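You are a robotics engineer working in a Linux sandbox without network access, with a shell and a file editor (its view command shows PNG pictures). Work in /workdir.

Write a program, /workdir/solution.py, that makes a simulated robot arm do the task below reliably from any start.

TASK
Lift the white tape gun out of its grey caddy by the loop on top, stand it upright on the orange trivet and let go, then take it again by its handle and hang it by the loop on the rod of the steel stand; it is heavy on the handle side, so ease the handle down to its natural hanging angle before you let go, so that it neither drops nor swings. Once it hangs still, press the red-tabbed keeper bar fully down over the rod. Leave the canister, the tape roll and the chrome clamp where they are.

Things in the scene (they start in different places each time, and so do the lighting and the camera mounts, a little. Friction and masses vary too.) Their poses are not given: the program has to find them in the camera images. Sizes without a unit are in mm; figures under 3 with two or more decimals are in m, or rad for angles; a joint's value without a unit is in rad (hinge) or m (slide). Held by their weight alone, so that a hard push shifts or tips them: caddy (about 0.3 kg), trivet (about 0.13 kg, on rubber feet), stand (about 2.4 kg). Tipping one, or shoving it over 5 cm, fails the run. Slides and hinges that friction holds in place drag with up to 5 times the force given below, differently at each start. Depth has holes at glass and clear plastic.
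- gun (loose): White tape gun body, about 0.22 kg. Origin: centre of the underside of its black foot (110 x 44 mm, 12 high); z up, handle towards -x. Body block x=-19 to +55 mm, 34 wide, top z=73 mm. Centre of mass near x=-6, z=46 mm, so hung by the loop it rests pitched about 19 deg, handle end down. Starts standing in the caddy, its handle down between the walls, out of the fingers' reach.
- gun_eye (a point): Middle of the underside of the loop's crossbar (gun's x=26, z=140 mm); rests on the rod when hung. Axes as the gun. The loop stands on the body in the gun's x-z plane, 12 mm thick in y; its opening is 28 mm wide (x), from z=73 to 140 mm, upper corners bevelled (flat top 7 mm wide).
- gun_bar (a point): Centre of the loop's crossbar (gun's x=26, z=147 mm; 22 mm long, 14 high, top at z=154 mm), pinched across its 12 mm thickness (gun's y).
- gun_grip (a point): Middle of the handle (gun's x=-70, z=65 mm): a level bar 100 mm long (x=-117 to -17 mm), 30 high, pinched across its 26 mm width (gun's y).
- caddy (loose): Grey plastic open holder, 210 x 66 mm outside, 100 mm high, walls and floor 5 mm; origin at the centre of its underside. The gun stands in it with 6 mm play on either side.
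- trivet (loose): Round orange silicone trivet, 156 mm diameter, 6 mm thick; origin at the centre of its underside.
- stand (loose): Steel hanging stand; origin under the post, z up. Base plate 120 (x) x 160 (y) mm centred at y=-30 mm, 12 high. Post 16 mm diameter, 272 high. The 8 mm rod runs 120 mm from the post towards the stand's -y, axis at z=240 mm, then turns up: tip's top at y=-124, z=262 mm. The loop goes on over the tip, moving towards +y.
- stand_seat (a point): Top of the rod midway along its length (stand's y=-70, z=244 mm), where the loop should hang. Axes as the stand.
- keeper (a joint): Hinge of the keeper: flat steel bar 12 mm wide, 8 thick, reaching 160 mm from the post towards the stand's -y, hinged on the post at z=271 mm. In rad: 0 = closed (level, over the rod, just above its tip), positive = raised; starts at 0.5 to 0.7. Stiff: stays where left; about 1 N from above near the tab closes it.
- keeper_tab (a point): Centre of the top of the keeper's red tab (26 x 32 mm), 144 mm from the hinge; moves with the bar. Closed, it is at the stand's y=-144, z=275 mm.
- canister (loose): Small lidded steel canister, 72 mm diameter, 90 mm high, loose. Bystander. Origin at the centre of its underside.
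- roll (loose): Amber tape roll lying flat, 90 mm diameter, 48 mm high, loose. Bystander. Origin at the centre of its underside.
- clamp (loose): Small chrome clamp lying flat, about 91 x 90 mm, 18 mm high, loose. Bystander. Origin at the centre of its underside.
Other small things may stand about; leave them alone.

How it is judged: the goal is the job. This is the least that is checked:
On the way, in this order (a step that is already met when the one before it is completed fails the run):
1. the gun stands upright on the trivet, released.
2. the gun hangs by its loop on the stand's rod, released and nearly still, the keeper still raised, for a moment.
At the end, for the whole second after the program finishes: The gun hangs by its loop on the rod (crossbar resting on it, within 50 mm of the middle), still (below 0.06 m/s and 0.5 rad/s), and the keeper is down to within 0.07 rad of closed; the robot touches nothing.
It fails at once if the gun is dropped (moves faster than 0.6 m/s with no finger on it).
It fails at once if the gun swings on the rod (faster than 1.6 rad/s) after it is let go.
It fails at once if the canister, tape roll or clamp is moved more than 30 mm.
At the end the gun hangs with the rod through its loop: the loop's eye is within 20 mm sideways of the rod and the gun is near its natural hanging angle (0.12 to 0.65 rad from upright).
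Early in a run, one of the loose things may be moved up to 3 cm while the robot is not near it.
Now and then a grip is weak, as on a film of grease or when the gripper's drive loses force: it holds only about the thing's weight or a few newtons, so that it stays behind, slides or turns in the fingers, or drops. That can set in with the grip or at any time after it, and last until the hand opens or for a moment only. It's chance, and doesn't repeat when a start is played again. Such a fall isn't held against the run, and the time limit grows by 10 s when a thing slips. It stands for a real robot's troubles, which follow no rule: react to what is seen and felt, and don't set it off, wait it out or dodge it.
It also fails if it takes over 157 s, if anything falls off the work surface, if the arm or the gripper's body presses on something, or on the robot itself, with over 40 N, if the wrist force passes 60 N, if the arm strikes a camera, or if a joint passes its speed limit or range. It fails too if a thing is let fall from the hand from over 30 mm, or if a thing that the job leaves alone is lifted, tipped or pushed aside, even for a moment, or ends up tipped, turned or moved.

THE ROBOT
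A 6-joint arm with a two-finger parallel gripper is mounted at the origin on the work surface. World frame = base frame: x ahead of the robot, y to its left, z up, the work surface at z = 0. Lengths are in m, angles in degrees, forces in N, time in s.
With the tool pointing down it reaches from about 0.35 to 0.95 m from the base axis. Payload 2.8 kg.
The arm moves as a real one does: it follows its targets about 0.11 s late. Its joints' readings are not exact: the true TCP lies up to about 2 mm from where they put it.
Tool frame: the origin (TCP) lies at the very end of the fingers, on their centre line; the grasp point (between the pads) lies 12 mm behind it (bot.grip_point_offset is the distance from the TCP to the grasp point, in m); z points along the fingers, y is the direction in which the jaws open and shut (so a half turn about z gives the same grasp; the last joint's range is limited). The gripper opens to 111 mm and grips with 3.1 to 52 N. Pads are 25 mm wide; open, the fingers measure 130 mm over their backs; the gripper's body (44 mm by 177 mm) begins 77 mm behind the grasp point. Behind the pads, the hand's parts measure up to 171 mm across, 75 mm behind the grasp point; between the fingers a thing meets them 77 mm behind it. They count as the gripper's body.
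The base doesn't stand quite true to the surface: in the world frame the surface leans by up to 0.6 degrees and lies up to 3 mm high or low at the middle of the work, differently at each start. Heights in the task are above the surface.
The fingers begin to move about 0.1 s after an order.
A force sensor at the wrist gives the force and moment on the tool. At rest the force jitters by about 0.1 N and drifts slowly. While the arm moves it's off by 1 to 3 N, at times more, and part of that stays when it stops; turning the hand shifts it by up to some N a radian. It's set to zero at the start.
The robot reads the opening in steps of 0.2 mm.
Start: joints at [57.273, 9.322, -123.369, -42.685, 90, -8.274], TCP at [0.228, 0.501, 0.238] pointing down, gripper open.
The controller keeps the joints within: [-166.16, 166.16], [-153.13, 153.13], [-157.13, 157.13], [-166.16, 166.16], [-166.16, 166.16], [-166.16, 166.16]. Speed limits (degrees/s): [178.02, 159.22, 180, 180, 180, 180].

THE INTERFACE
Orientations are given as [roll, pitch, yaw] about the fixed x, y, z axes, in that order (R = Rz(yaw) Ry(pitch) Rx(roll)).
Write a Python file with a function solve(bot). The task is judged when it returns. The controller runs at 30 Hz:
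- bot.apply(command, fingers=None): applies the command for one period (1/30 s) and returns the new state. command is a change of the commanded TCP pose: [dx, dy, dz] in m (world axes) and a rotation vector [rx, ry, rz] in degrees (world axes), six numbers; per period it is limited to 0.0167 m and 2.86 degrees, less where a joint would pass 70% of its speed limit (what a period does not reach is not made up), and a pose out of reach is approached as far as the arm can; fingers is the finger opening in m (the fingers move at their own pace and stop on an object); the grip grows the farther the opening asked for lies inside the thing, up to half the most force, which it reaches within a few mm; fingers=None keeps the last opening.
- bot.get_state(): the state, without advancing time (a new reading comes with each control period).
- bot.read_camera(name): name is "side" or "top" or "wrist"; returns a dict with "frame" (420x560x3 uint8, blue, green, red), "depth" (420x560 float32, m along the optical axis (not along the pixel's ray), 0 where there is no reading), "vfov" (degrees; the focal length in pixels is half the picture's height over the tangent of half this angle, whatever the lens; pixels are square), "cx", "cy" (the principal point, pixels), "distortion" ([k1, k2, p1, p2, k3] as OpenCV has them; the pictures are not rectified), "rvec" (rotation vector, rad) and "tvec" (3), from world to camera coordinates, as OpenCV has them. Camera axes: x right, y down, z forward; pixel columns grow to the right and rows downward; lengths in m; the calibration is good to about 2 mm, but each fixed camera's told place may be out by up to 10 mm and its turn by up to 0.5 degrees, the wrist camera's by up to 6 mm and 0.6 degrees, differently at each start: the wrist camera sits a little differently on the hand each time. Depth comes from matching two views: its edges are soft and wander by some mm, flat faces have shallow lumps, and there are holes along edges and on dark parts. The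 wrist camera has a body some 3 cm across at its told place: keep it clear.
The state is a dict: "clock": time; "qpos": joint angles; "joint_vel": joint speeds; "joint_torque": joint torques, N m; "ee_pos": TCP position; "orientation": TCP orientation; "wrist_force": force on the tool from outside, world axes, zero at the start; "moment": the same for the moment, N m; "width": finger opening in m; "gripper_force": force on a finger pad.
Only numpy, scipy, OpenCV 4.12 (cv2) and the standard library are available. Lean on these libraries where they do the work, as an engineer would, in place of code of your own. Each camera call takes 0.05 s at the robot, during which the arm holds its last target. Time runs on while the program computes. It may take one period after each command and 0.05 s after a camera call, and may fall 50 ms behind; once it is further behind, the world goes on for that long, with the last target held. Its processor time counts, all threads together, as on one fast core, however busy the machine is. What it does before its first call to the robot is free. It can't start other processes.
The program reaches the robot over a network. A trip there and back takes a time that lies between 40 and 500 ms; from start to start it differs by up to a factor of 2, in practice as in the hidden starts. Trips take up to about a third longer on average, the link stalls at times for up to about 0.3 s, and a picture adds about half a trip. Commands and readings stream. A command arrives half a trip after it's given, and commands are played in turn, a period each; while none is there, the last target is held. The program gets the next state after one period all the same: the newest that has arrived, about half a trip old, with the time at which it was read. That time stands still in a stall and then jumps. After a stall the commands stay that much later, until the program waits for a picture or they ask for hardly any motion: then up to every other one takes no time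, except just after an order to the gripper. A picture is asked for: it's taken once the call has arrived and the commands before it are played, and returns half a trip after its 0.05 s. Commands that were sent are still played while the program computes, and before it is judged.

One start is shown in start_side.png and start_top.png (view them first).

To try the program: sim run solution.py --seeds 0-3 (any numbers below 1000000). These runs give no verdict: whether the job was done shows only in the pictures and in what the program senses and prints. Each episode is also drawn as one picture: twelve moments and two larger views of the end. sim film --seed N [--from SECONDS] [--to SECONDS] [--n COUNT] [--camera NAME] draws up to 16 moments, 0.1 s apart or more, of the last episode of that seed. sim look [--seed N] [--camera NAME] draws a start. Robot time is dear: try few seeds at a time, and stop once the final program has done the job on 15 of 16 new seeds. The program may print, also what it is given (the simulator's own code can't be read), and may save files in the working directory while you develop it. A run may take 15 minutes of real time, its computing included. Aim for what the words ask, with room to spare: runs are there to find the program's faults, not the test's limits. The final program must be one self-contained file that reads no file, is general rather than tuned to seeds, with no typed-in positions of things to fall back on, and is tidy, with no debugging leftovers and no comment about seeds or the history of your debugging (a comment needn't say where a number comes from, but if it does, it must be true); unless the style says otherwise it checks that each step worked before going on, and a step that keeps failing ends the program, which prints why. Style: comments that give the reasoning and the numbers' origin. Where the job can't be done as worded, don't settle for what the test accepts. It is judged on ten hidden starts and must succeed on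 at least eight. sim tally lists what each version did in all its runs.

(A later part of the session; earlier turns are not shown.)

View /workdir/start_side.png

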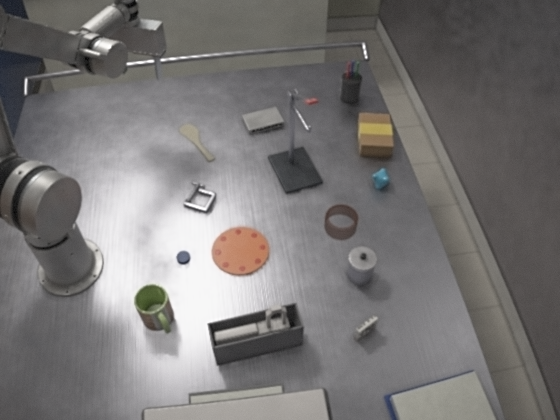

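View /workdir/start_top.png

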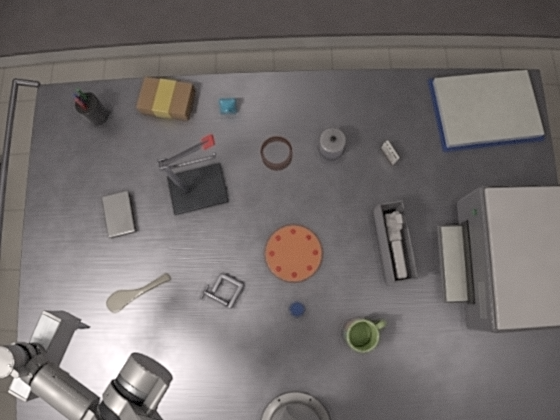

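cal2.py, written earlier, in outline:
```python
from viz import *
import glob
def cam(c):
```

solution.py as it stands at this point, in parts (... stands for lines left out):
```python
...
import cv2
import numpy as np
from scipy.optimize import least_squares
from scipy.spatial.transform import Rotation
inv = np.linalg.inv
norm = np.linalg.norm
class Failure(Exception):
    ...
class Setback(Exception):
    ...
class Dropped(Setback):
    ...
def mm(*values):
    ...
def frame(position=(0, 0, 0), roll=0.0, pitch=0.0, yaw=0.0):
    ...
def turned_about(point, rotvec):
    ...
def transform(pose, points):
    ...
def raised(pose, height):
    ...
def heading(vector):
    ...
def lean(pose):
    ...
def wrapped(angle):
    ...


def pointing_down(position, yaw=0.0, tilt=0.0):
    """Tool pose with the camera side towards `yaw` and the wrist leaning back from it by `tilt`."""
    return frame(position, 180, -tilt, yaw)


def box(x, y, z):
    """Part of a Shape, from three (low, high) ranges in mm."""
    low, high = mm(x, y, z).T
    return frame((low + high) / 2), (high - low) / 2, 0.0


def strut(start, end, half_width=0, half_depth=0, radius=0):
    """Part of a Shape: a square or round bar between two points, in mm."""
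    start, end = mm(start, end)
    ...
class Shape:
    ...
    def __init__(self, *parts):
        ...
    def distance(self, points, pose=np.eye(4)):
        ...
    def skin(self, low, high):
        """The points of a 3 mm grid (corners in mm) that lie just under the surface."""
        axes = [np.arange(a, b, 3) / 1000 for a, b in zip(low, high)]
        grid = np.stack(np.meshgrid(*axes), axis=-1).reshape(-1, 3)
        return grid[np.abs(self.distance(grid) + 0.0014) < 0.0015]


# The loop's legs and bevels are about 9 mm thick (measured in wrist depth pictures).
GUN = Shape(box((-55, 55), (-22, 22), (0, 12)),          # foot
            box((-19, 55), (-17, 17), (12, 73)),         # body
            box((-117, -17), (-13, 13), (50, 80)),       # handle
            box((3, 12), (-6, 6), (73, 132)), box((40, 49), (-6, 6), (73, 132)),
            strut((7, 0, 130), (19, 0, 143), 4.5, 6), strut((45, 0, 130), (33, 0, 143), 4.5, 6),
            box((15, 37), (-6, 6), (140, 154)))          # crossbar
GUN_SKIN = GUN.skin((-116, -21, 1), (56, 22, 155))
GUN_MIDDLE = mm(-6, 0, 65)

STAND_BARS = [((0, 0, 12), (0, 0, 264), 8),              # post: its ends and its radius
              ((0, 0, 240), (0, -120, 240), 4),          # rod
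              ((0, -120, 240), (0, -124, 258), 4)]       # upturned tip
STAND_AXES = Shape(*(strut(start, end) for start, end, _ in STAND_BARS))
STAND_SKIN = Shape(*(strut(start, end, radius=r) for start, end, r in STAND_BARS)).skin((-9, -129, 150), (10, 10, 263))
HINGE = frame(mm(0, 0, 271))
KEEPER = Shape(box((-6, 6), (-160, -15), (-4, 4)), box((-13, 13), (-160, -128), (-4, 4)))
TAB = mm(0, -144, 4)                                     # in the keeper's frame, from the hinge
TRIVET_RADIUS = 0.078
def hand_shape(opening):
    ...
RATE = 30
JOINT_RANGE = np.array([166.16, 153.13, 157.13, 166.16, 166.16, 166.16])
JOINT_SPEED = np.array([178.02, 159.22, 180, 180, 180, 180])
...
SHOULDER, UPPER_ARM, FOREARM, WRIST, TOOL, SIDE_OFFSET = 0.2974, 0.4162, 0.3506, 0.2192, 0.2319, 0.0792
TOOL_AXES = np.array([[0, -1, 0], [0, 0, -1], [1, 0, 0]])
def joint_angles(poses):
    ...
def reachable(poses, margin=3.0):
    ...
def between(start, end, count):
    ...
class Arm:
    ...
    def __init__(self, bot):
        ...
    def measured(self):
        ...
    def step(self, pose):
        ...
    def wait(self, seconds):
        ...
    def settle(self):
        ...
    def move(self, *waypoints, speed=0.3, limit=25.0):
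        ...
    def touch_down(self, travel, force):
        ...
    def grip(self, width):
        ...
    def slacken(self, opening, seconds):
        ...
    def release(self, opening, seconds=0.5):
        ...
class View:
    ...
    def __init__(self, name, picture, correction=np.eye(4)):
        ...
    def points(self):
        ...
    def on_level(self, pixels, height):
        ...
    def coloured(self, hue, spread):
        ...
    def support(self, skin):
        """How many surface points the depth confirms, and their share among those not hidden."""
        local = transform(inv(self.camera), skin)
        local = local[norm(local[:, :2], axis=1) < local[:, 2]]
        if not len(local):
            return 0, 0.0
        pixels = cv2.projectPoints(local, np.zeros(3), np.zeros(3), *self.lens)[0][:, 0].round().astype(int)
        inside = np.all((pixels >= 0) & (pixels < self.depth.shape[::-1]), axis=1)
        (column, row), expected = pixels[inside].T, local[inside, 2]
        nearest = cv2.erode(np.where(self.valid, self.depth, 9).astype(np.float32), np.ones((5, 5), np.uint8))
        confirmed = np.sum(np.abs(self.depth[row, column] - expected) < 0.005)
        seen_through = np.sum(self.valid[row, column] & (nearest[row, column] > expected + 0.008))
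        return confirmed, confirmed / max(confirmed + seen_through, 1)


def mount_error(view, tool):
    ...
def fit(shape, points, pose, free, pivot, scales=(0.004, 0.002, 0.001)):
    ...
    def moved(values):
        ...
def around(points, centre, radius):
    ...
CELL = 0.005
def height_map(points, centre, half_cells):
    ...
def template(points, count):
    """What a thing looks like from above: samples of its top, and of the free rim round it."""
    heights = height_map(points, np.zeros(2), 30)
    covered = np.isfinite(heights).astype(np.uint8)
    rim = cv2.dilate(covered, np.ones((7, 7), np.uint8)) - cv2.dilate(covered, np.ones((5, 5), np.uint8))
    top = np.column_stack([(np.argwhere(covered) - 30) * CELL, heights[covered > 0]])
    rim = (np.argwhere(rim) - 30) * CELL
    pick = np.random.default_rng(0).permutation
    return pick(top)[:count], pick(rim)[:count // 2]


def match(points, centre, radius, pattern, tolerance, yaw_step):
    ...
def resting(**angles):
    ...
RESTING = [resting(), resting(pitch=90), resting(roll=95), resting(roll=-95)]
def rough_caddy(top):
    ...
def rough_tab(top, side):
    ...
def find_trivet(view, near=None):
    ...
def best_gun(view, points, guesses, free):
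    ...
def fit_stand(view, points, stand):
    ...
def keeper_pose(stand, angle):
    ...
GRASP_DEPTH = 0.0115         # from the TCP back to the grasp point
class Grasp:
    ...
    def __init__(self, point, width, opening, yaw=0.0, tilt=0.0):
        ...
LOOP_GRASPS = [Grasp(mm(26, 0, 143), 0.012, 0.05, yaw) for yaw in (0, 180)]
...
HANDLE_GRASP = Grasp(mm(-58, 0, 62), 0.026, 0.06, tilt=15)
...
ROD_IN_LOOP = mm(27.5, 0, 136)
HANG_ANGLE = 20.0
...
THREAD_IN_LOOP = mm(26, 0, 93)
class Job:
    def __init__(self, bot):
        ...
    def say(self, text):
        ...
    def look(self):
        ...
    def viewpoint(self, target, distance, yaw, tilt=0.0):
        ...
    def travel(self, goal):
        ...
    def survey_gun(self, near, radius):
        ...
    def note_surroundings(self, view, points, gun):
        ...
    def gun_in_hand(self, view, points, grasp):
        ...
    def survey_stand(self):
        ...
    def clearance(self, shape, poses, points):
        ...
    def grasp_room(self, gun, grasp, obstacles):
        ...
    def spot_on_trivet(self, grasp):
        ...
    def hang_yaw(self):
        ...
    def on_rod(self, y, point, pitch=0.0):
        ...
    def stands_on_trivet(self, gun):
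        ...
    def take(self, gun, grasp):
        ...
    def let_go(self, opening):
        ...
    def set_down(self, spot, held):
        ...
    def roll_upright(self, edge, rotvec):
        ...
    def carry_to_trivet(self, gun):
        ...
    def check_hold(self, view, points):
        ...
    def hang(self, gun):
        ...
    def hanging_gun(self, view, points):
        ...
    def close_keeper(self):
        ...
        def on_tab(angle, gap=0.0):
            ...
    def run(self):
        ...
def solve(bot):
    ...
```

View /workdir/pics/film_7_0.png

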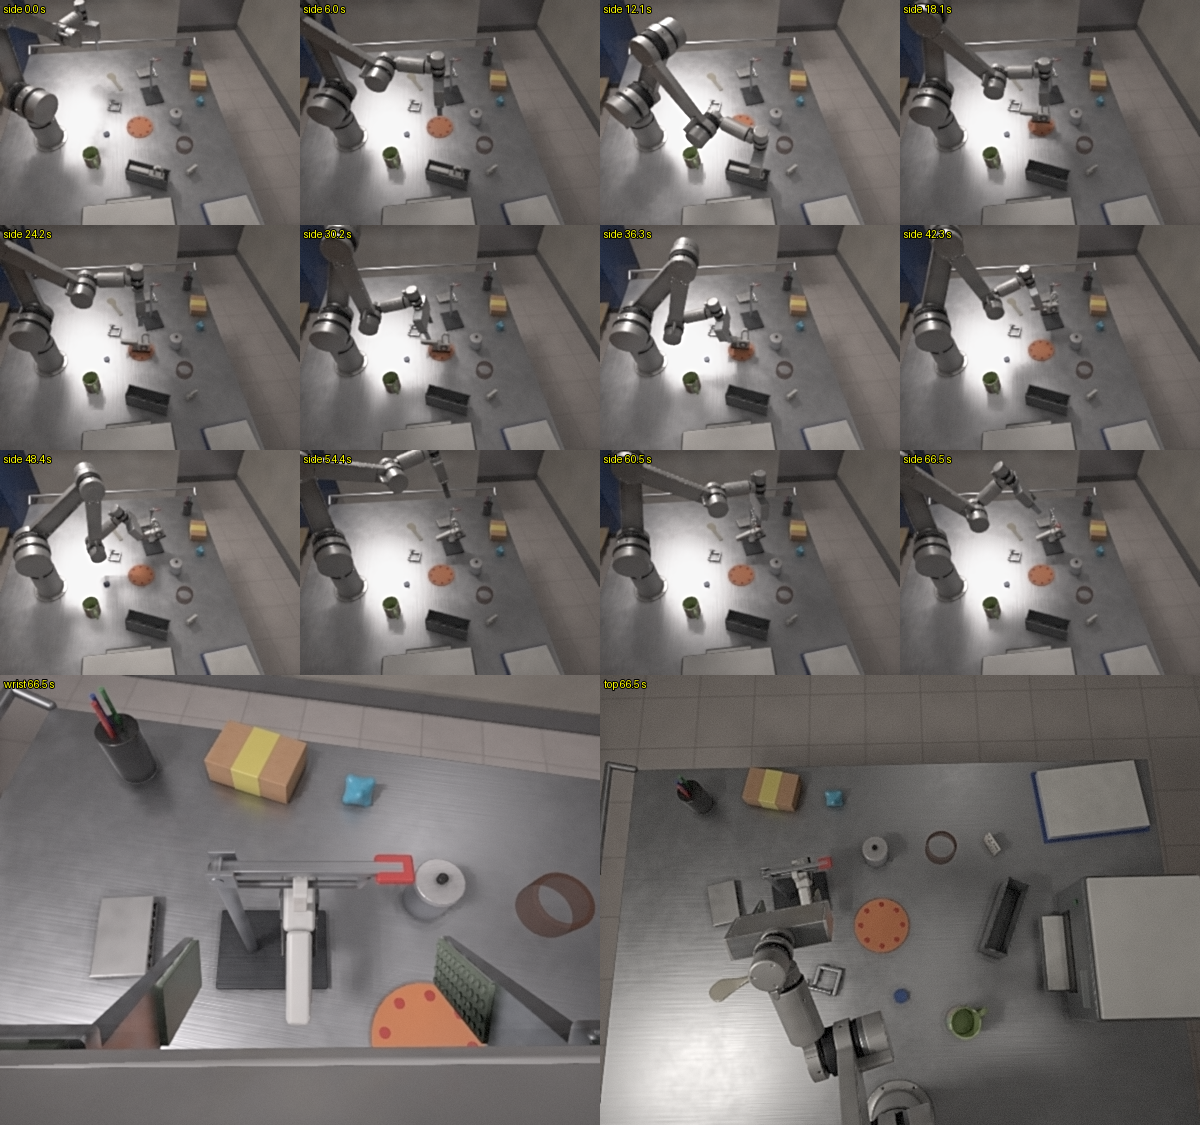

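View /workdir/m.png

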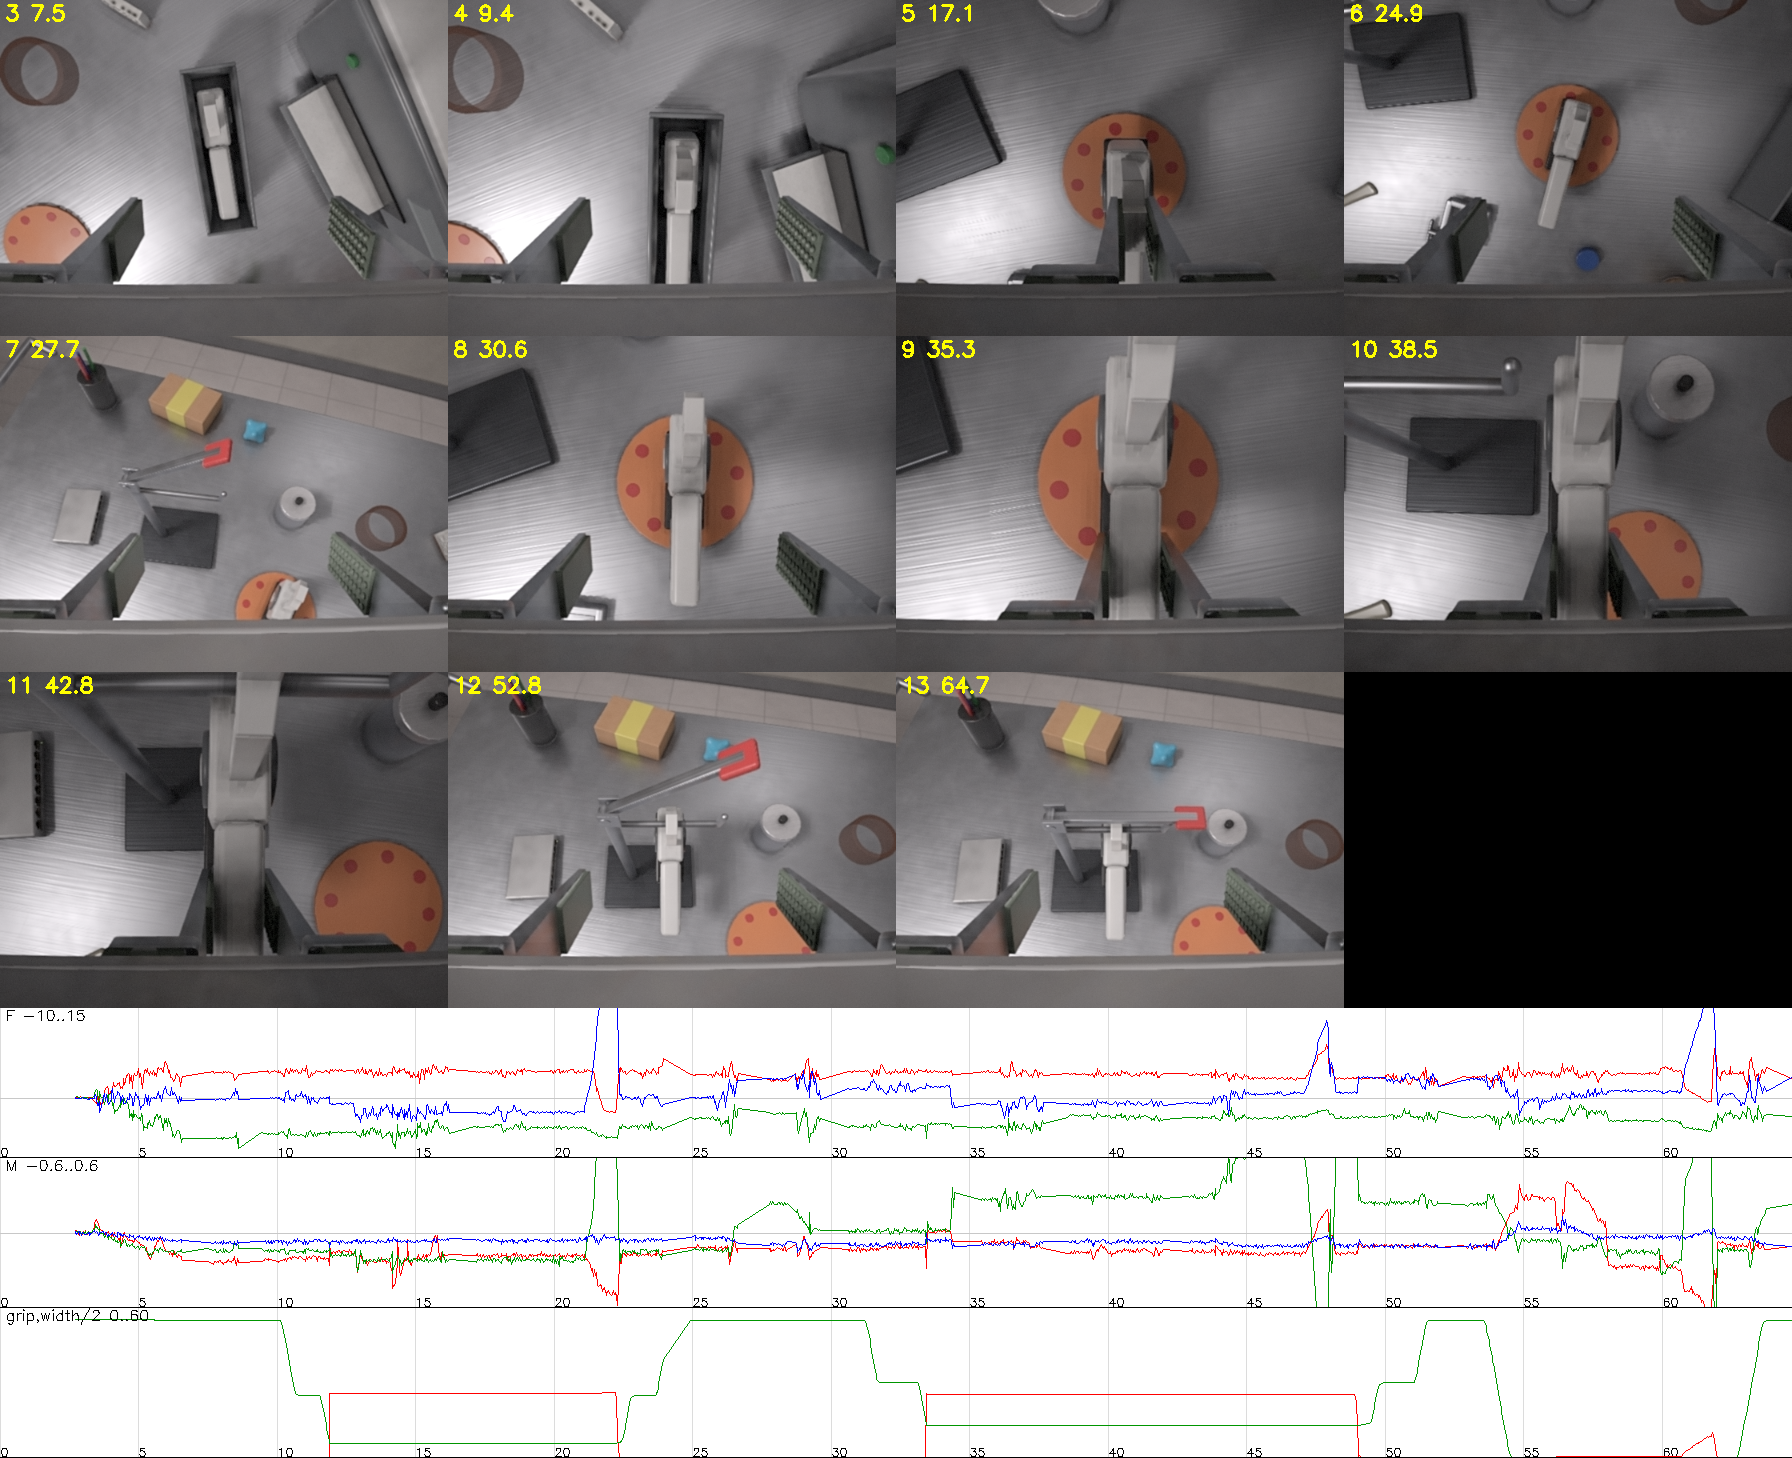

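```bash
cd /workdir; cat > rp.py <<'E'
import pickle,sys,time
from solution import *
class Fake:
    def __init__(s,f): s.log,s.pics=pickle.load(open(f,'rb')); s.i=0; s.st=s.pics[2][2]
    def get_state(s): return s.st
    def apply(s,c,f=None): return s.st
    def read_camera(s,n): p=s.pics[s.i]; s.i+=1; s.st=p[2]; return p[1]
def load(f):
    b=Fake(f); j=Job(b)
    def look(i): b.i=i; return j.look()
    return b,j,look
E
cat > t5.py <<'E'
from rp import *
from cal2 import plot
b,j,look=load('data/r_179922520308.pkl')
for s,c,f in b.log:
    if 47<s['clock']<49.6 and int(s['clock']*30)%2: print(round(s['clock'],2),round(f*1e3,1),round(s['width']*1e3,1),round(s['gripper_force'],1),s['wrist_force'].round(1),round(s['ee_pos'][2]*1e3,1))
G=[]
def test(v,P,g0):
    g=fit(GUN,around(P,transform(g0,GUN_MIDDLE),0.15),g0,[0,1,2,3,4,5],GUN_MIDDLE)
    print(g[:3,3].round(4),Rotation.from_matrix(g[:3,:3]).as_euler('xyz',degrees=True).round(1),v.support(transform(g,GUN_SKIN))); G.append(transform(inv(g),P)); return g
for i in (6,8): test(*look(i),frame((0.5141,0.0428,0.008),yaw=-9.4))
for i in (9,10,11): v,P=look(i); g=test(v,P,v.tool@inv(HANDLE_GRASP.tool)); print('   held',(HANDLE_GRASP.tool@inv(v.tool)@g)[:3,3].round(4),lean(HANDLE_GRASP.tool@inv(v.tool)@g))
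j.stand=frame((0.6002,0.3036,0.0026),yaw=9.5)
for i in (12,13): test(*look(i),j.on_rod(-70,ROD_IN_LOOP,20))
b,j,look=load('data/r_179922516317.pkl')
for i in (6,8): test(*look(i),frame((0.4939,-0.0542,0.0058),yaw=-50.9))
A=np.vstack(G); A=A[abs(A[:,1])<0.03]
cv2.imwrite('m.png',np.vstack([np.hstack([plot(A,(0,2),((-130,70),(-10,160)),5),plot(A[A[:,0]>-0.015],(1,2),((-40,40),(-10,160)),5),plot(A[A[:,0]<-0.06],(1,2),((-40,40),(-10,160)),5)]),plot(A[A[:,2]>0.02],(0,1),((-130,230),(-40,40)),5)]))
E
python3 t5.py
```

View /workdir/m.png

```text
caddy 0.8225
47.06 14.0 26.1 25.6 [ 3.2 -3.1  0.8] 134.9
47.11 14.0 26.1 25.6 [ 3.2 -3.2  1.2] 134.7
47.17 14.0 26.1 25.6 [ 3.8 -3.   2. ] 134.6
47.24 14.0 26.1 25.6 [ 4.1 -2.8  2.6] 134.5
47.31 14.0 26.1 25.6 [ 4.7 -2.7  3.8] 134.4
47.38 21.3 26.1 25.6 [ 4.9 -2.5  5.1] 134.3
47.5 21.9 26.1 25.6 [ 6.2 -2.5  7.4] 134.2
47.53 22.1 26.1 25.6 [ 6.6 -2.7  8.2] 134.1
47.57 22.2 26.1 25.6 [ 7.  -2.2  9.1] 134.1
47.71 22.8 26.1 25.6 [ 7.5 -2.1 10.8] 133.9
47.77 23.2 26.1 25.6 [ 7.8 -2.1 11.4] 133.9
47.9 23.8 26.1 25.6 [ 8.6 -2.  12.6] 133.8
47.93 24.0 26.1 25.6 [ 8.  -2.  11.3] 133.8
47.98 24.3 26.1 25.6 [ 4.6 -2.7  4.5] 134.0
48.05 24.8 26.1 25.6 [ 5.2 -2.6  5.9] 134.0
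48.12 25.1 26.1 25.6 [ 3.8 -2.7  4.4] 134.0
48.18 25.2 26.1 25.6 [ 3.4 -3.5  1.8] 134.1
48.24 25.6 26.1 25.6 [ 3.2 -3.4  0.9] 134.4
48.33 25.9 26.1 25.6 [ 3.4 -3.4  1.1] 134.7
48.37 26.0 26.1 25.6 [ 3.2 -3.2  0.8] 134.8
48.38 26.2 26.1 25.6 [ 3.2 -3.3  0.8] 134.8
48.39 26.4 26.1 25.6 [ 3.3 -3.1  0.9] 134.8
48.46 26.7 26.1 25.6 [ 3.3 -3.3  0.8] 135.0
48.53 26.8 26.1 25.6 [ 3.1 -3.3  0.9] 135.1
48.58 27.0 26.1 25.6 [ 3.3 -3.4  1. ] 135.1
48.64 27.3 26.1 25.6 [ 3.4 -3.3  0.8] 135.1
48.65 27.5 26.1 25.6 [ 3.4 -3.3  1. ] 135.1
48.72 27.8 26.1 25.6 [ 3.2 -3.4  0.8] 135.1
48.77 27.9 26.1 25.6 [ 3.3 -3.2  0.8] 135.1
48.9 60.0 26.1 25.6 [ 3.3 -3.2  1. ] 135.1
48.98 60.0 26.3 18.6 [ 3.4 -3.1  0.9] 135.1
48.99 60.0 26.3 16.6 [ 3.4 -3.2  0.9] 135.1
49.17 60.0 26.6 0.0 [ 3.2 -3.   3.4] 135.4
49.24 60.0 27.0 0.0 [ 3.4 -3.2  3.5] 135.4
49.26 60.0 27.0 0.0 [ 3.2 -3.2  3.5] 135.4
49.33 60.0 27.3 0.0 [ 3.2 -3.1  3.4] 135.4
49.37 60.0 27.5 0.0 [ 3.3 -3.   3.5] 135.4
49.5 60.0 29.4 0.0 [ 3.5 -3.2  3.4] 135.4
49.58 60.0 36.5 0.0 [ 3.2 -3.2  3.3] 135.4
[0.5135 0.0425 0.0081] [ 1.   0.4 -8.3] (np.int64(729), np.float64(0.834096109839817))
[0.5146 0.042  0.0075] [ 1.7  0.3 -9. ] (np.int64(761), np.float64(0.8637911464245176))
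[0.5164 0.04   0.0299] [ 0.9  0.1 -8.7] (np.int64(612), np.float64(0.9517884914463453))
   held [-0.0001 -0.0003 -0.0011] 1.007344520312293
[0.6025 0.1444 0.1463] [ 0.5  0.1 11. ] (np.int64(628), np.float64(0.9706336939721792))
   held [ 0.0001 -0.0006 -0.0011] 0.7084072414000392
[0.5854 0.2293 0.119 ] [-1.   0.1  4.5] (np.int64(558), np.float64(0.8611111111111112))
   held [-0.0002 -0.0014 -0.001 ] 1.1272897902589587
[0.6309 0.2439 0.1055] [  1.3 -20.4  12.3] (np.int64(630), np.float64(0.7078651685393258))
[0.629  0.2449 0.1048] [  2.5 -20.4  11.4] (np.int64(577), np.float64(0.6968599033816425))
caddy 0.795
[ 0.4944 -0.054   0.0058] [ -0.4   0.5 -50.1] (np.int64(744), np.float64(0.8804733727810651))
[ 0.4971 -0.0548  0.0052] [  0.7   0.3 -49.7] (np.int64(806), np.float64(0.7996031746031746))
```

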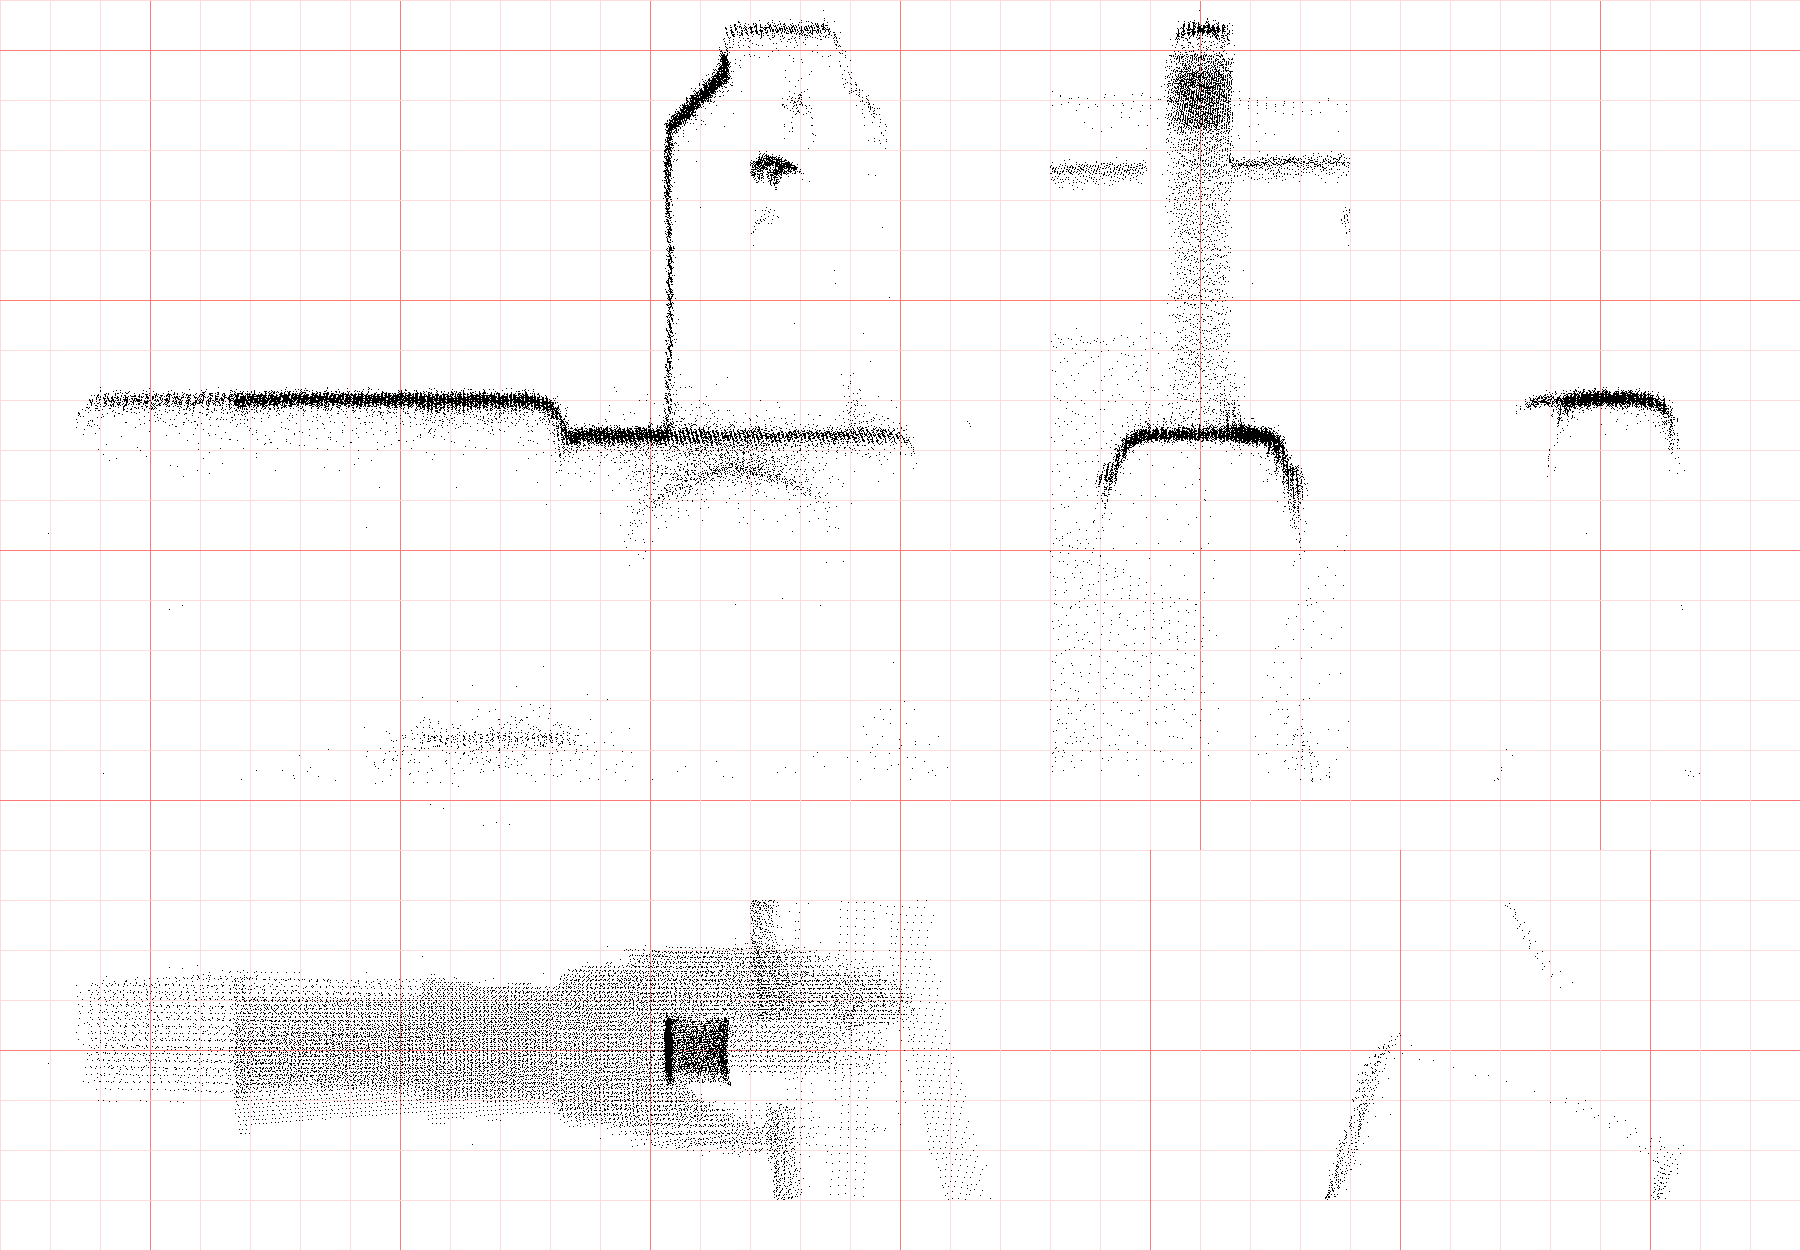

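```bash
cd /workdir; python3 - <<'E'
s=open('solution.py').read()
s=s.replace('''def box(x, y, z):
    """Part of a Shape, from three (low, high) ranges in mm."""
    low, high = mm(x, y, z).T
    return frame((low + high) / 2), (high - low) / 2, 0.0''','''def box(x, y, z, rounding=0):
    """Part of a Shape, from three (low, high) ranges and the radius of its edges, in mm."""
    low, high = mm(x, y, z).T
    return frame((low + high) / 2), (high - low) / 2 - rounding / 1000, rounding / 1000''')
a=s.index("# The loop's legs"); b=s.index("GUN_SKIN =")
s=s[:a]+'''# The loop's legs, the side discs and the rounding were measured in wrist depth pictures.
GUN = Shape(box((-55, 55), (-22, 22), (0, 12), 2),       # foot
            box((-19, 55), (-17, 17), (8, 73), 5),       # body
            box((-1, 37), (-20, 20), (26, 63), 3),       # discs on its sides
            box((-117, -17), (-13, 13), (50, 80), 5),    # handle
            box((3.5, 12), (-6, 6), (70, 134)), box((40, 48.5), (-6, 6), (70, 134)),
            strut((7, 0, 132), (18, 0, 143), 4, 6), strut((45, 0, 132), (34, 0, 143), 4, 6),
            box((15, 37), (-6, 6), (140, 154)))          # crossbar
'''+s[b:]
s=s.replace("np.ones((5, 5), np.uint8))\n        confirmed","np.ones((9, 9), np.uint8))\n        confirmed")
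s=s.replace("        nearest = cv2.erode(","        # Outlines wander by some pixels, so a point counts as seen through only if all round it is.\n        nearest = cv2.erode(")
open('solution.py','w').write(s)
E
cat >> t5.py <<'E'
v,P=look(8); g=test(v,P,frame((0.4939,-0.0542,0.0058),yaw=-50.9))
def over(v,b,i,g):
    im=cv2.resize(b.pics[i][1]['frame'],None,fx=1.5,fy=1.5); L=transform(inv(v.camera),transform(g,GUN_SKIN)); px=cv2.projectPoints(L,np.zeros(3),np.zeros(3),*v.lens)[0][:,0]
    nearest = cv2.erode(np.where(v.valid, v.depth, 9).astype(np.float32), np.ones((9, 9), np.uint8))
    for p,z in zip(px,L[:,2]):
        c,r=p.round().astype(int)
        if 0<=r<420 and 0<=c<560 and v.valid[r,c] and nearest[r,c]>z+0.008: cv2.circle(im,(int(p[0]*1.5),int(p[1]*1.5)),1,(0,0,255))
    return im
a=over(v,b,8,g)
b,j,look=load('data/r_179922520308.pkl');j.stand=frame((0.6002,0.3036,0.0026),yaw=9.5)
v,P=look(12);g=test(v,P,j.on_rod(-70,ROD_IN_LOOP,20))
cv2.imwrite('m.png',np.hstack([a,over(v,b,12,g)]))
E
python3 t5.py | grep -v "^4[789]"
```

View /workdir/m.png

```text
caddy 0.8225
[0.5137 0.0428 0.0082] [ 1.7  0.4 -9.4] (np.int64(747), np.float64(1.0))
[0.5146 0.0417 0.0077] [ 1.7  0.3 -9.9] (np.int64(794), np.float64(0.9962358845671268))
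[0.5164 0.0402 0.0298] [  0.8   0.2 -10.4] (np.int64(614), np.float64(1.0))
   held [-0.0003 -0.0001 -0.0011] 1.000346112302709
[0.6022 0.1449 0.1463] [ 1.   0.2 10.3] (np.int64(610), np.float64(1.0))
   held [-0.0001  0.     -0.0012] 1.0906009072091956
[0.5849 0.2297 0.1189] [-0.3  0.3  6.9] (np.int64(573), np.float64(0.9965217391304347))
   held [-0.0006 -0.001  -0.0012] 0.8712744322618549
[0.6309 0.2437 0.1055] [  1.5 -20.5  11.6] (np.int64(619), np.float64(0.9421613394216134))
[0.6322 0.2448 0.1061] [  2.1 -20.5  10.9] (np.int64(563), np.float64(0.9859894921190894))
caddy 0.795
[ 0.4947 -0.0546  0.0058] [ -0.3   0.3 -51.1] (np.int64(747), np.float64(1.0))
[ 0.4972 -0.0547  0.0052] [  0.8   0.3 -50.9] (np.int64(810), np.float64(0.9914320685434517))
[ 0.4972 -0.0547  0.0052] [  0.8   0.3 -50.9] (np.int64(810), np.float64(0.9914320685434517))
caddy 0.8225
[0.6309 0.2437 0.1055] [  1.5 -20.5  11.6] (np.int64(619), np.float64(0.9421613394216134))
```

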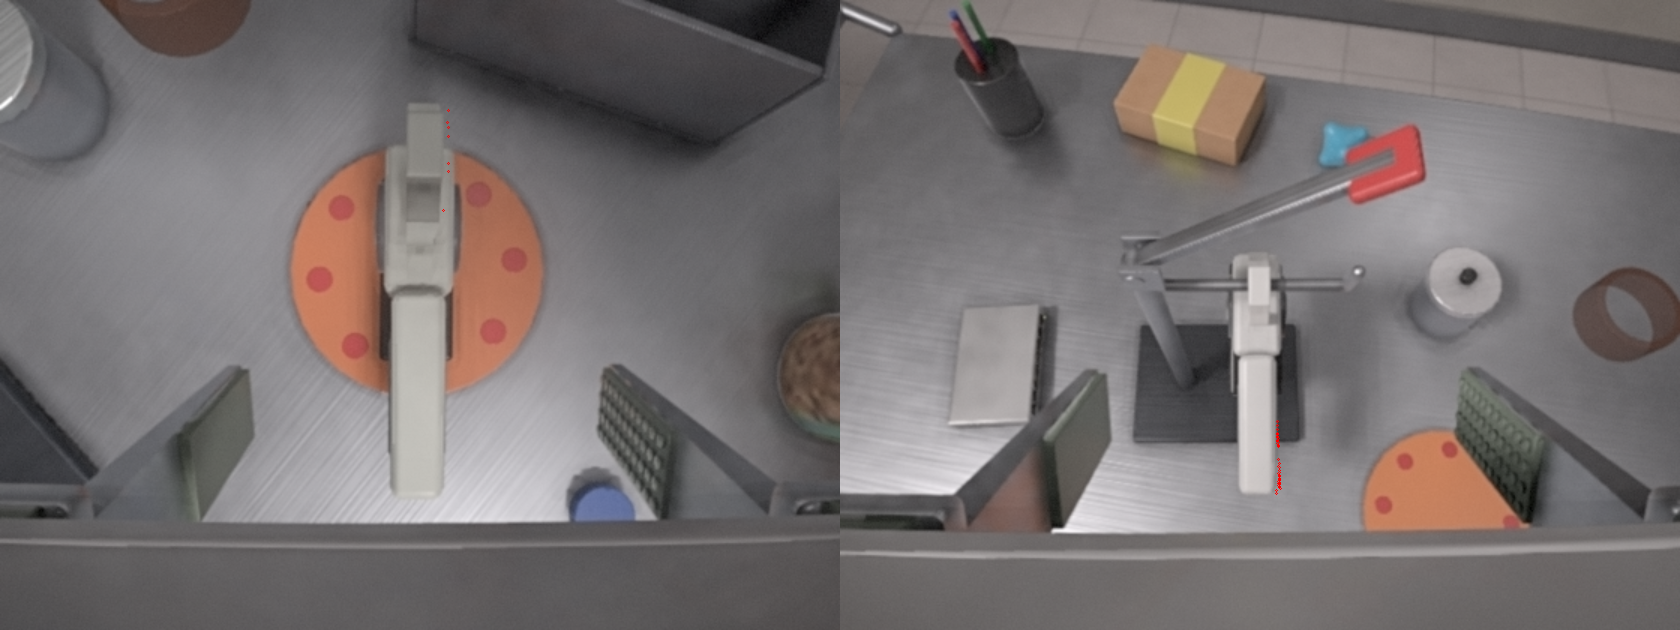

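```bash
cd /workdir; sim tally; sed -n '/^# -* the job/,$p' solution.py; grep -n "print(" solution.py
```

```text
version 1, probe.py: 2 runs, on seeds 0-1; peak wrist force 0 N, highest fall 0 mm, largest shift of a thing to be left alone 0 mm
version 2, probe.py: 3 runs, on seeds 0-2; peak wrist force 2 N, highest fall 0 mm, largest shift of a thing to be left alone 0 mm
version 3, dev.py: 2 runs, on seeds 0-1; peak wrist force 23 N, highest fall 0 mm, largest shift of a thing to be left alone 0 mm
The program as it stands hasn't run.
# ---------------------------------------------------------------- the job

GRASP_DEPTH = 0.0115         # from the TCP back to the grasp point


class Grasp:
    """A way to hold the gun: the tool's pose in the gun's frame, the width gripped, the opening."""

    def __init__(self, point, width, opening, yaw=0.0, tilt=0.0):
        self.tool = pointing_down(point, yaw, tilt) @ frame((0, 0, GRASP_DEPTH))
        self.width, self.opening = width, opening


# 4 mm deeper than the crossbar's centre, so that the bevels add to the pads' hold against turning.
LOOP_GRASPS = [Grasp(mm(26, 0, 143), 0.012, 0.05, yaw) for yaw in (0, 180)]
# 12 mm nearer the centre of mass than the handle's middle, for a fifth less torque on the pads.
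# The camera faces the loop, to see gun and rod together; leaning back keeps it 25 mm off the tab.
HANDLE_GRASP = Grasp(mm(-58, 0, 62), 0.026, 0.06, tilt=15)

# Hung, the 8 mm rod lies in the corner between the loop's flat top and its front bevel. The
# centre of mass is then below the rod at atan(33.5 / 90), a little over the 19 degrees given.
ROD_IN_LOOP = mm(27.5, 0, 136)
HANG_ANGLE = 20.0
# For threading, the tip (236 to 262 mm) is centred on the opening's straight part (73 to 130 mm).
THREAD_IN_LOOP = mm(26, 0, 93)


class Job:
    def __init__(self, bot):
        self.bot, self.arm = bot, Arm(bot)
        top, side, wrist = (View(name, bot.read_camera(name)) for name in ("top", "side", "wrist"))
        self.mount = inv(self.arm.target) @ wrist.told             # as told, in the tool frame
        self.correction = frame(self.mount[:3, :3].T @ mount_error(wrist, self.arm.target))
        self.tab = rough_tab(top, side)
        self.trivet = find_trivet(top)
        if self.trivet is None:
            raise Failure("the trivet is not to be seen")
        self.caddy = rough_caddy(top)
        # The arm itself starts outside this circle round the trivet.
        clutter = around(top.xyz[top.valid], self.trivet[:2], 0.33)
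        self.clutter = clutter[(clutter[:, 2] > 0.03) & (clutter[:, 2] < 0.39)]
        self.nearby = self.clutter[:0]                             # from the last look at the gun
        self.stand = self.keeper = None

    def say(self, text):
        print(f"{self.arm.state['clock']:6.1f} s  {text}")

    # ---- looking

    def look(self):
        """A wrist picture, and its points above the table that are not the hand's own."""
        self.arm.wait(0.2)                                         # the arm is 0.11 s behind
        view = View("wrist", self.bot.read_camera("wrist"), self.correction)
        view.tool = view.told @ inv(self.mount)
        self.arm.wait(1 / RATE)
        points = view.points()
        points = points[points[:, 2] > 0.012]
        x, y, z = transform(inv(view.tool), points).T
        fingers = (np.abs(x) < 0.017) & (z < 0.008) & (np.abs(np.abs(y) - self.arm.state["width"] / 2 - 0.005) < 0.009)
        return view, points[~fingers & ~((x < 0.028) & (z < -0.06))]

    def viewpoint(self, target, distance, yaw, tilt=0.0):
        """Tool pose that puts `target` just above the picture's middle, clear of the fingers."""
        pose = pointing_down((0, 0, 0), yaw, tilt)
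        return frame(target - transform(pose @ self.mount, np.array([0, -0.1, 1]) * distance)) @ pose

    def travel(self, goal):
        """Move the empty hand, at 0.2 m or more, and over the keeper when the way passes near it."""
        here = self.arm.target
        post = self.tab if self.stand is None else self.stand[:3, 3]
        way = np.linspace(here[:2, 3], goal[:2, 3], 20)
        near_stand = min(norm(way - spot[:2], axis=1).min() for spot in (self.tab, post)) < 0.13
        height = 0.42 if near_stand else 0.2
        ends = [raised(pose, max(height - pose[2, 3], 0)) for pose in (here, goal)]
        if not reachable(between(*ends, 20)):                      # too near the base: swing wide
            middle = between(*ends, 2)[0]
            middle[:2, 3] *= 0.5 / norm(middle[:2, 3])
            ends.insert(1, middle)
        self.arm.move(*ends, goal)

    def survey_gun(self, near, radius):
        """Find the gun, however it lies, within `radius` of `near`."""
        self.arm.opening = 0.11
        for distance in (0.4, 0.48):
            target = np.append(near[:2], 0.05)
            self.travel(self.viewpoint(target, distance, heading(near)))
            view, points = self.look()
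            matches = [(*match(points, near, radius, pattern, 0.01, 5), rest) for rest, pattern in RESTING]
            matches.sort(key=lambda found: -found[0])
            guesses = [place @ rest for score, place, rest in matches if score > matches[0][0] - 0.15]
            gun = best_gun(view, points, guesses, [0, 1, 2, 3, 4, 5])
            if gun is not None:
                self.note_surroundings(view, points, gun)
                return gun
            radius += 0.08
        raise Failure("the gun is not to be found")

    def note_surroundings(self, view, points, gun):
        self.nearby = points[(GUN.distance(points, gun) > 0.012) & (points[:, 2] > 0.02)][::3]
        trivet = find_trivet(view, self.trivet)
        if trivet is not None:
            self.trivet = trivet

    def gun_in_hand(self, view, points, grasp):
        """The gun's pose in the tool frame. Flat pads let it only slide, or turn about their axis."""
        pinch = transform(grasp.tool, np.array([0, 0, -GRASP_DEPTH]))
        for turns in ((0,), (-18, 18, 36, 54, 72, 90)):
            guesses = [view.tool @ inv(grasp.tool) @ turned_about(pinch, (0, turn, 0)) for turn in turns]
            gun = best_gun(view, points, guesses, [0, 1, 2, 4])
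            if gun is not None:
                return inv(view.tool) @ gun
        raise Setback("the gun is not to be made out in the hand")

    def survey_stand(self):
        """Measure stand and keeper from the robot's side, where the keeper does not hide the rod."""
        self.arm.opening = 0.11
        for _ in range(3):
            if self.stand is None:
                pose = self.viewpoint(self.tab - (0, 0, 0.07), 0.36, heading(self.tab), 35)
            else:
                pose = self.viewpoint(transform(self.stand, mm(0, -70, 270)), 0.3, self.hang_yaw(), 35)
            self.travel(pose)
            view, points = self.look()
            red = view.xyz[view.coloured(0, 7) & view.valid]
            red = around(red[red[:, 2] > 0.25], self.tab[:2], 0.1)
            if len(red) < 50:
                continue
            self.tab = np.median(red, axis=0)
            stand = self.stand
            if stand is None:
                post = around(points[np.abs(points[:, 2] - 0.2) < 0.025], self.tab[:2], 0.16)
                if len(post) < 10:
                    continue
                post = np.median(post, axis=0) * (1, 1, 0)
                stand = frame(post, yaw=heading(self.tab - post) + 90)
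            self.stand = fit_stand(view, points, stand)
            if self.stand is not None:
                _, along, up = transform(inv(self.stand @ HINGE), self.tab)
                keeper = keeper_pose(self.stand, np.degrees(np.arctan2(up - TAB[2], -along)))
                keeper = inv(self.stand) @ fit(KEEPER, around(points, self.tab, 0.13), keeper, [3], np.zeros(3))
                self.keeper = np.degrees(np.arctan2(keeper[1, 2], keeper[2, 2]))
                return view, points
        raise Failure("the stand is not to be made out")

    # ---- planning

    def clearance(self, shape, poses, points):
        """Room round a shape over several poses. The nearest 3 points may be stray depth readings."""
        room = np.min([shape.distance(points, pose) for pose in poses], axis=0)
        return np.sort(np.append(room, [1.0] * 4))[3]

    def grasp_room(self, gun, grasp, obstacles):
        """Room for the hand on its way in to a grasp; negative if the arm cannot get there."""
        poses = [raised(gun @ grasp.tool, height) for height in (0, 0.06, 0.12)]
        return self.clearance(hand_shape(grasp.opening), poses, obstacles) if reachable(poses) else -1.0

    def spot_on_trivet(self, grasp):
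        """Upright pose on the trivet, turned so that there is room to take the gun by the handle.

        The handle may not point at the base (the elbow would pass its range) nor at the caddy.
        Of the turns that leave 30 mm of room, the one nearest the hanging direction is taken.
        """
        obstacles = around(np.vstack([self.clutter, self.nearby]), self.trivet[:2], 0.27)[::2]
        options = []
        for turn in range(-150, 151, 15):
            spot = frame(self.trivet, yaw=heading(self.trivet) + turn)
            if reachable([spot @ grasp.tool, raised(spot @ grasp.tool, 0.16)]):
                room = min(self.clearance(GUN, [spot], obstacles), self.grasp_room(spot, HANDLE_GRASP, obstacles))
                options.append((min(room, 0.03) - abs(turn) * 5e-5, spot))
        score, spot = max(options, key=lambda option: option[0], default=(-1, None))
        if score < 0:
            raise Failure("there is no room to stand the gun on the trivet")
        return spot

    def hang_yaw(self):
        """The gun hangs across the rod, its handle on the robot's side."""
        across = self.stand[:3, 0]
        return heading(across * np.sign(across @ self.stand[:3, 3]))

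    def on_rod(self, y, point, pitch=0.0):
        """The gun's pose with its `point` on the rod's axis at the stand's y (mm), handle down by `pitch`."""
        return frame(transform(self.stand, mm(0, y, 240)), 0, -pitch, self.hang_yaw()) @ frame(-point)

    def stands_on_trivet(self, gun):
        """The foot's corners are 59 mm from its centre, which leaves 19 mm on the trivet."""
        return lean(gun) < 5 and norm(gun[:2, 3] - self.trivet[:2]) < 0.019

    # ---- handling

    def take(self, gun, grasp):
        """Look again from close by, where the camera sees the gun best, then go in and grip."""
        self.travel(raised(gun @ grasp.tool, 0.06 if grasp in LOOP_GRASPS else 0.11))
        view, points = self.look()
        gun = best_gun(view, points, [gun], [0, 1, 2, 3, 4, 5])
        if gun is None:
            raise Setback("the gun is not where it was")
        if lean(gun) < 3:                                          # standing: any lean is noise
            gun = frame(transform(gun, GUN_MIDDLE), yaw=heading(gun[:, 0])) @ frame(-GUN_MIDDLE)
        self.arm.opening = grasp.opening
        self.arm.move(raised(gun @ grasp.tool, 0.04), speed=0.15)
        self.arm.move(gun @ grasp.tool, speed=0.08, limit=10)
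        self.arm.grip(grasp.width)
        return gun

    def let_go(self, opening):
        self.arm.release(opening)
        self.arm.move(raised(self.arm.target, 0.05), speed=0.15)

    def set_down(self, spot, held):
        """Stand the held gun on `spot`; if it has turned in the fingers, roll it back upright."""
        gun = self.arm.target @ held
        pitch = -np.degrees(np.arctan2(gun[2, 0], gun[2, 2]))      # positive: nose down
        if abs(pitch) < 6:
            self.arm.move(raised(spot, 0.03) @ inv(held), speed=0.2)
            self.arm.move(raised(spot, 0.004) @ inv(held), speed=0.06, limit=10)
        else:
            self.say(f"the gun has turned {pitch:.0f} degrees in the fingers")
            edge = mm(55 * np.sign(pitch), 0, 0)
            tool = spot @ turned_about(edge, (0, pitch, 0)) @ inv(held)
            self.arm.move(raised(tool, 0.03), speed=0.15)
            self.arm.move(raised(tool, 0.004), speed=0.06, limit=10)
            self.arm.touch_down(0.012, 0.8)
            self.roll_upright(transform(spot, edge), -pitch * spot[:3, 1])
        if not self.arm.touch_down(0.015, 2.5):
            self.say("no touch was felt where the gun should stand")

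    def roll_upright(self, edge, rotvec):
        """Tip the gun onto its foot about the edge that is down, letting it swivel between the pads."""
        self.arm.slacken(self.arm.held_width - 0.001, 0.3)
        tool = self.arm.target
        pinch = transform(tool, np.array([0, 0, -GRASP_DEPTH]))
        self.arm.move(*(frame(transform(turned_about(edge, rotvec * share), pinch) - pinch) @ tool
                        for share in np.linspace(0, 1, 13)[1:]), speed=0.07)

    def carry_to_trivet(self, gun):
        grasp = max(LOOP_GRASPS, key=lambda g: min(self.grasp_room(gun, g, self.nearby), 0.02))
        spot = self.spot_on_trivet(grasp)
        self.take(gun, grasp)
        # The caddy's 100 mm, and 45 mm more in case the gun slides and turns in the fingers.
        self.arm.move(raised(self.arm.target, 0.14), speed=0.15, limit=12)
        self.arm.move(raised(spot, 0.14) @ grasp.tool, speed=0.25)
        self.arm.move(raised(spot, 0.055) @ grasp.tool, speed=0.2)
        view, points = self.look()
        held = self.gun_in_hand(view, points, grasp)
        self.note_surroundings(view, points, view.tool @ held)
        self.set_down(frame(self.trivet, yaw=heading(spot[:, 0])), held)
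        self.let_go(grasp.opening)

    def check_hold(self, view, points):
        """The gun's pose in the hand, provided that it is still held well enough to be hung."""
        self.held = self.gun_in_hand(view, points, HANDLE_GRASP)
        if lean(HANDLE_GRASP.tool @ self.held) > 6:
            raise Setback("the gun turned in the fingers")
        return self.held

    def hang(self, gun):
        arm = self.arm
        gun = self.take(gun, HANDLE_GRASP)
        arm.move(raised(arm.target, 0.02), speed=0.08)
        held = self.check_hold(*self.look())
        # 26 mm short of the tip (y = -128 mm), the camera sees loop and rod in one picture.
        before_tip = self.on_rod(-160, THREAD_IN_LOOP)
        arm.move(raised(gun, before_tip[2, 3] - gun[2, 3]) @ inv(held), speed=0.2)
        arm.move(self.on_rod(-185, THREAD_IN_LOOP) @ inv(held), before_tip @ inv(held), speed=0.2)
        view, points = self.look()
        held = self.check_hold(view, points)
        stand = fit_stand(view, points[GUN.distance(points, view.tool @ held) > 0.008], self.stand)
        print("refit", None if stand is None else np.round(1000 * transform(inv(self.stand) @ stand, mm(0, -124, 240)), 1))
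        if stand is not None:
            self.stand = stand
        arm.move(self.on_rod(-145, THREAD_IN_LOOP) @ inv(held), speed=0.06)
        # Slowly past the tip: about 7 N there would rock the stand.
        arm.move(self.on_rod(-105, THREAD_IN_LOOP) @ inv(held), speed=0.035, limit=5)
        arm.move(self.on_rod(-70, ROD_IN_LOOP - mm(1.5, 0, 12)) @ inv(held), speed=0.08, limit=6)
        held = self.check_hold(*self.look())
        # Ease the handle down about the rod with the crossbar 4 mm clear, then seat it.
        arm.move(*(raised(self.on_rod(-70, ROD_IN_LOOP, pitch), 0.004) @ inv(held)
                   for pitch in np.linspace(0, HANG_ANGLE, 6)), speed=0.06, limit=8)
        if not arm.touch_down(0.012, 1.5):
            raise Setback("the rod was not felt under the crossbar")
        arm.release(HANDLE_GRASP.opening, seconds=1.5)
        arm.move(arm.target @ frame((0, 0, -0.07)), speed=0.1)

    def hanging_gun(self, view, points):
        """The gun's pose if it hangs on the rod, else None."""
        gun = best_gun(view, points, [self.on_rod(y, ROD_IN_LOOP, HANG_ANGLE) for y in (-70, -100)], [0, 1, 2, 3, 4, 5])
        if gun is not None:
            x, y, z = transform(inv(self.stand) @ gun, ROD_IN_LOOP) * 1000
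            print("hung", x, y, z, lean(gun))
            if np.hypot(x, z - 240) < 10 and -120 < y < -20:
                return gun
        return None

    def close_keeper(self):
        """Press the tab with the shut fingertips, the hand turning with the keeper so that they don't slide."""
        arm = self.arm

        def on_tab(angle, gap=0.0):
            yaw = self.hang_yaw() - heading(self.stand[:, 0])
            return keeper_pose(self.stand, angle) @ pointing_down(TAB + (0, 0, gap), yaw)

        arm.opening = 0.0
        self.travel(on_tab(self.keeper, 0.05))
        arm.move(on_tab(self.keeper, 0.008), speed=0.1)
        # The hinge drags with up to 5 N. Stop 5 mm short, and find the end stop by feel.
        arm.move(*(on_tab(angle) for angle in np.linspace(self.keeper, 2, 8)), speed=0.05, limit=15)
        arm.touch_down(0.01, 7)
        arm.move(on_tab(0, 0.06), speed=0.1)

    def run(self):
        self.travel(self.viewpoint(self.trivet, 0.42, heading(self.trivet)))
        gun = self.survey_gun(self.caddy[:3, 3], 0.08)
        self.say(f"gun at {np.round(gun[:3, 3], 4)} {heading(gun[:, 0]):.1f} {lean(gun):.1f}")
        self.carry_to_trivet(gun)
        gun = self.survey_gun(self.trivet, 0.06)
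        self.say(f"gun at {np.round(gun[:3, 3], 4)} {heading(gun[:, 0]):.1f} {lean(gun):.1f} {self.trivet}")
        self.survey_stand()
        self.say(f"stand {np.round(self.stand[:3, 3], 4)} {heading(self.stand[:, 0]):.1f} {self.keeper:.1f}")
        self.hang(gun)
        self.say("released")
        view, points = self.survey_stand()
        self.say(f"stand {np.round(self.stand[:3, 3], 4)} {heading(self.stand[:, 0]):.1f} {self.keeper:.1f}")
        self.hanging_gun(view, points)
        self.close_keeper()
        view, points = self.survey_stand()
        self.say(f"stand {np.round(self.stand[:3, 3], 4)} {heading(self.stand[:, 0]):.1f} {self.keeper:.1f}")
        self.hanging_gun(view, points)


def solve(bot):
    try:
        Job(bot).run()
    except (Failure, Setback) as reason:
        print(f"Stopped: {reason}.")
473:    print("caddy", score)
545:    print("stand support", count, round(share, 2))
598:        print(f"{self.arm.state['clock']:6.1f} s  {text}")
820:        print("refit", None if stand is None else np.round(1000 * transform(inv(self.stand) @ stand, mm(0, -124, 240)), 1))
841:            print("hung", x, y, z, lean(gun))
886:        print(f"Stopped: {reason}.")
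```

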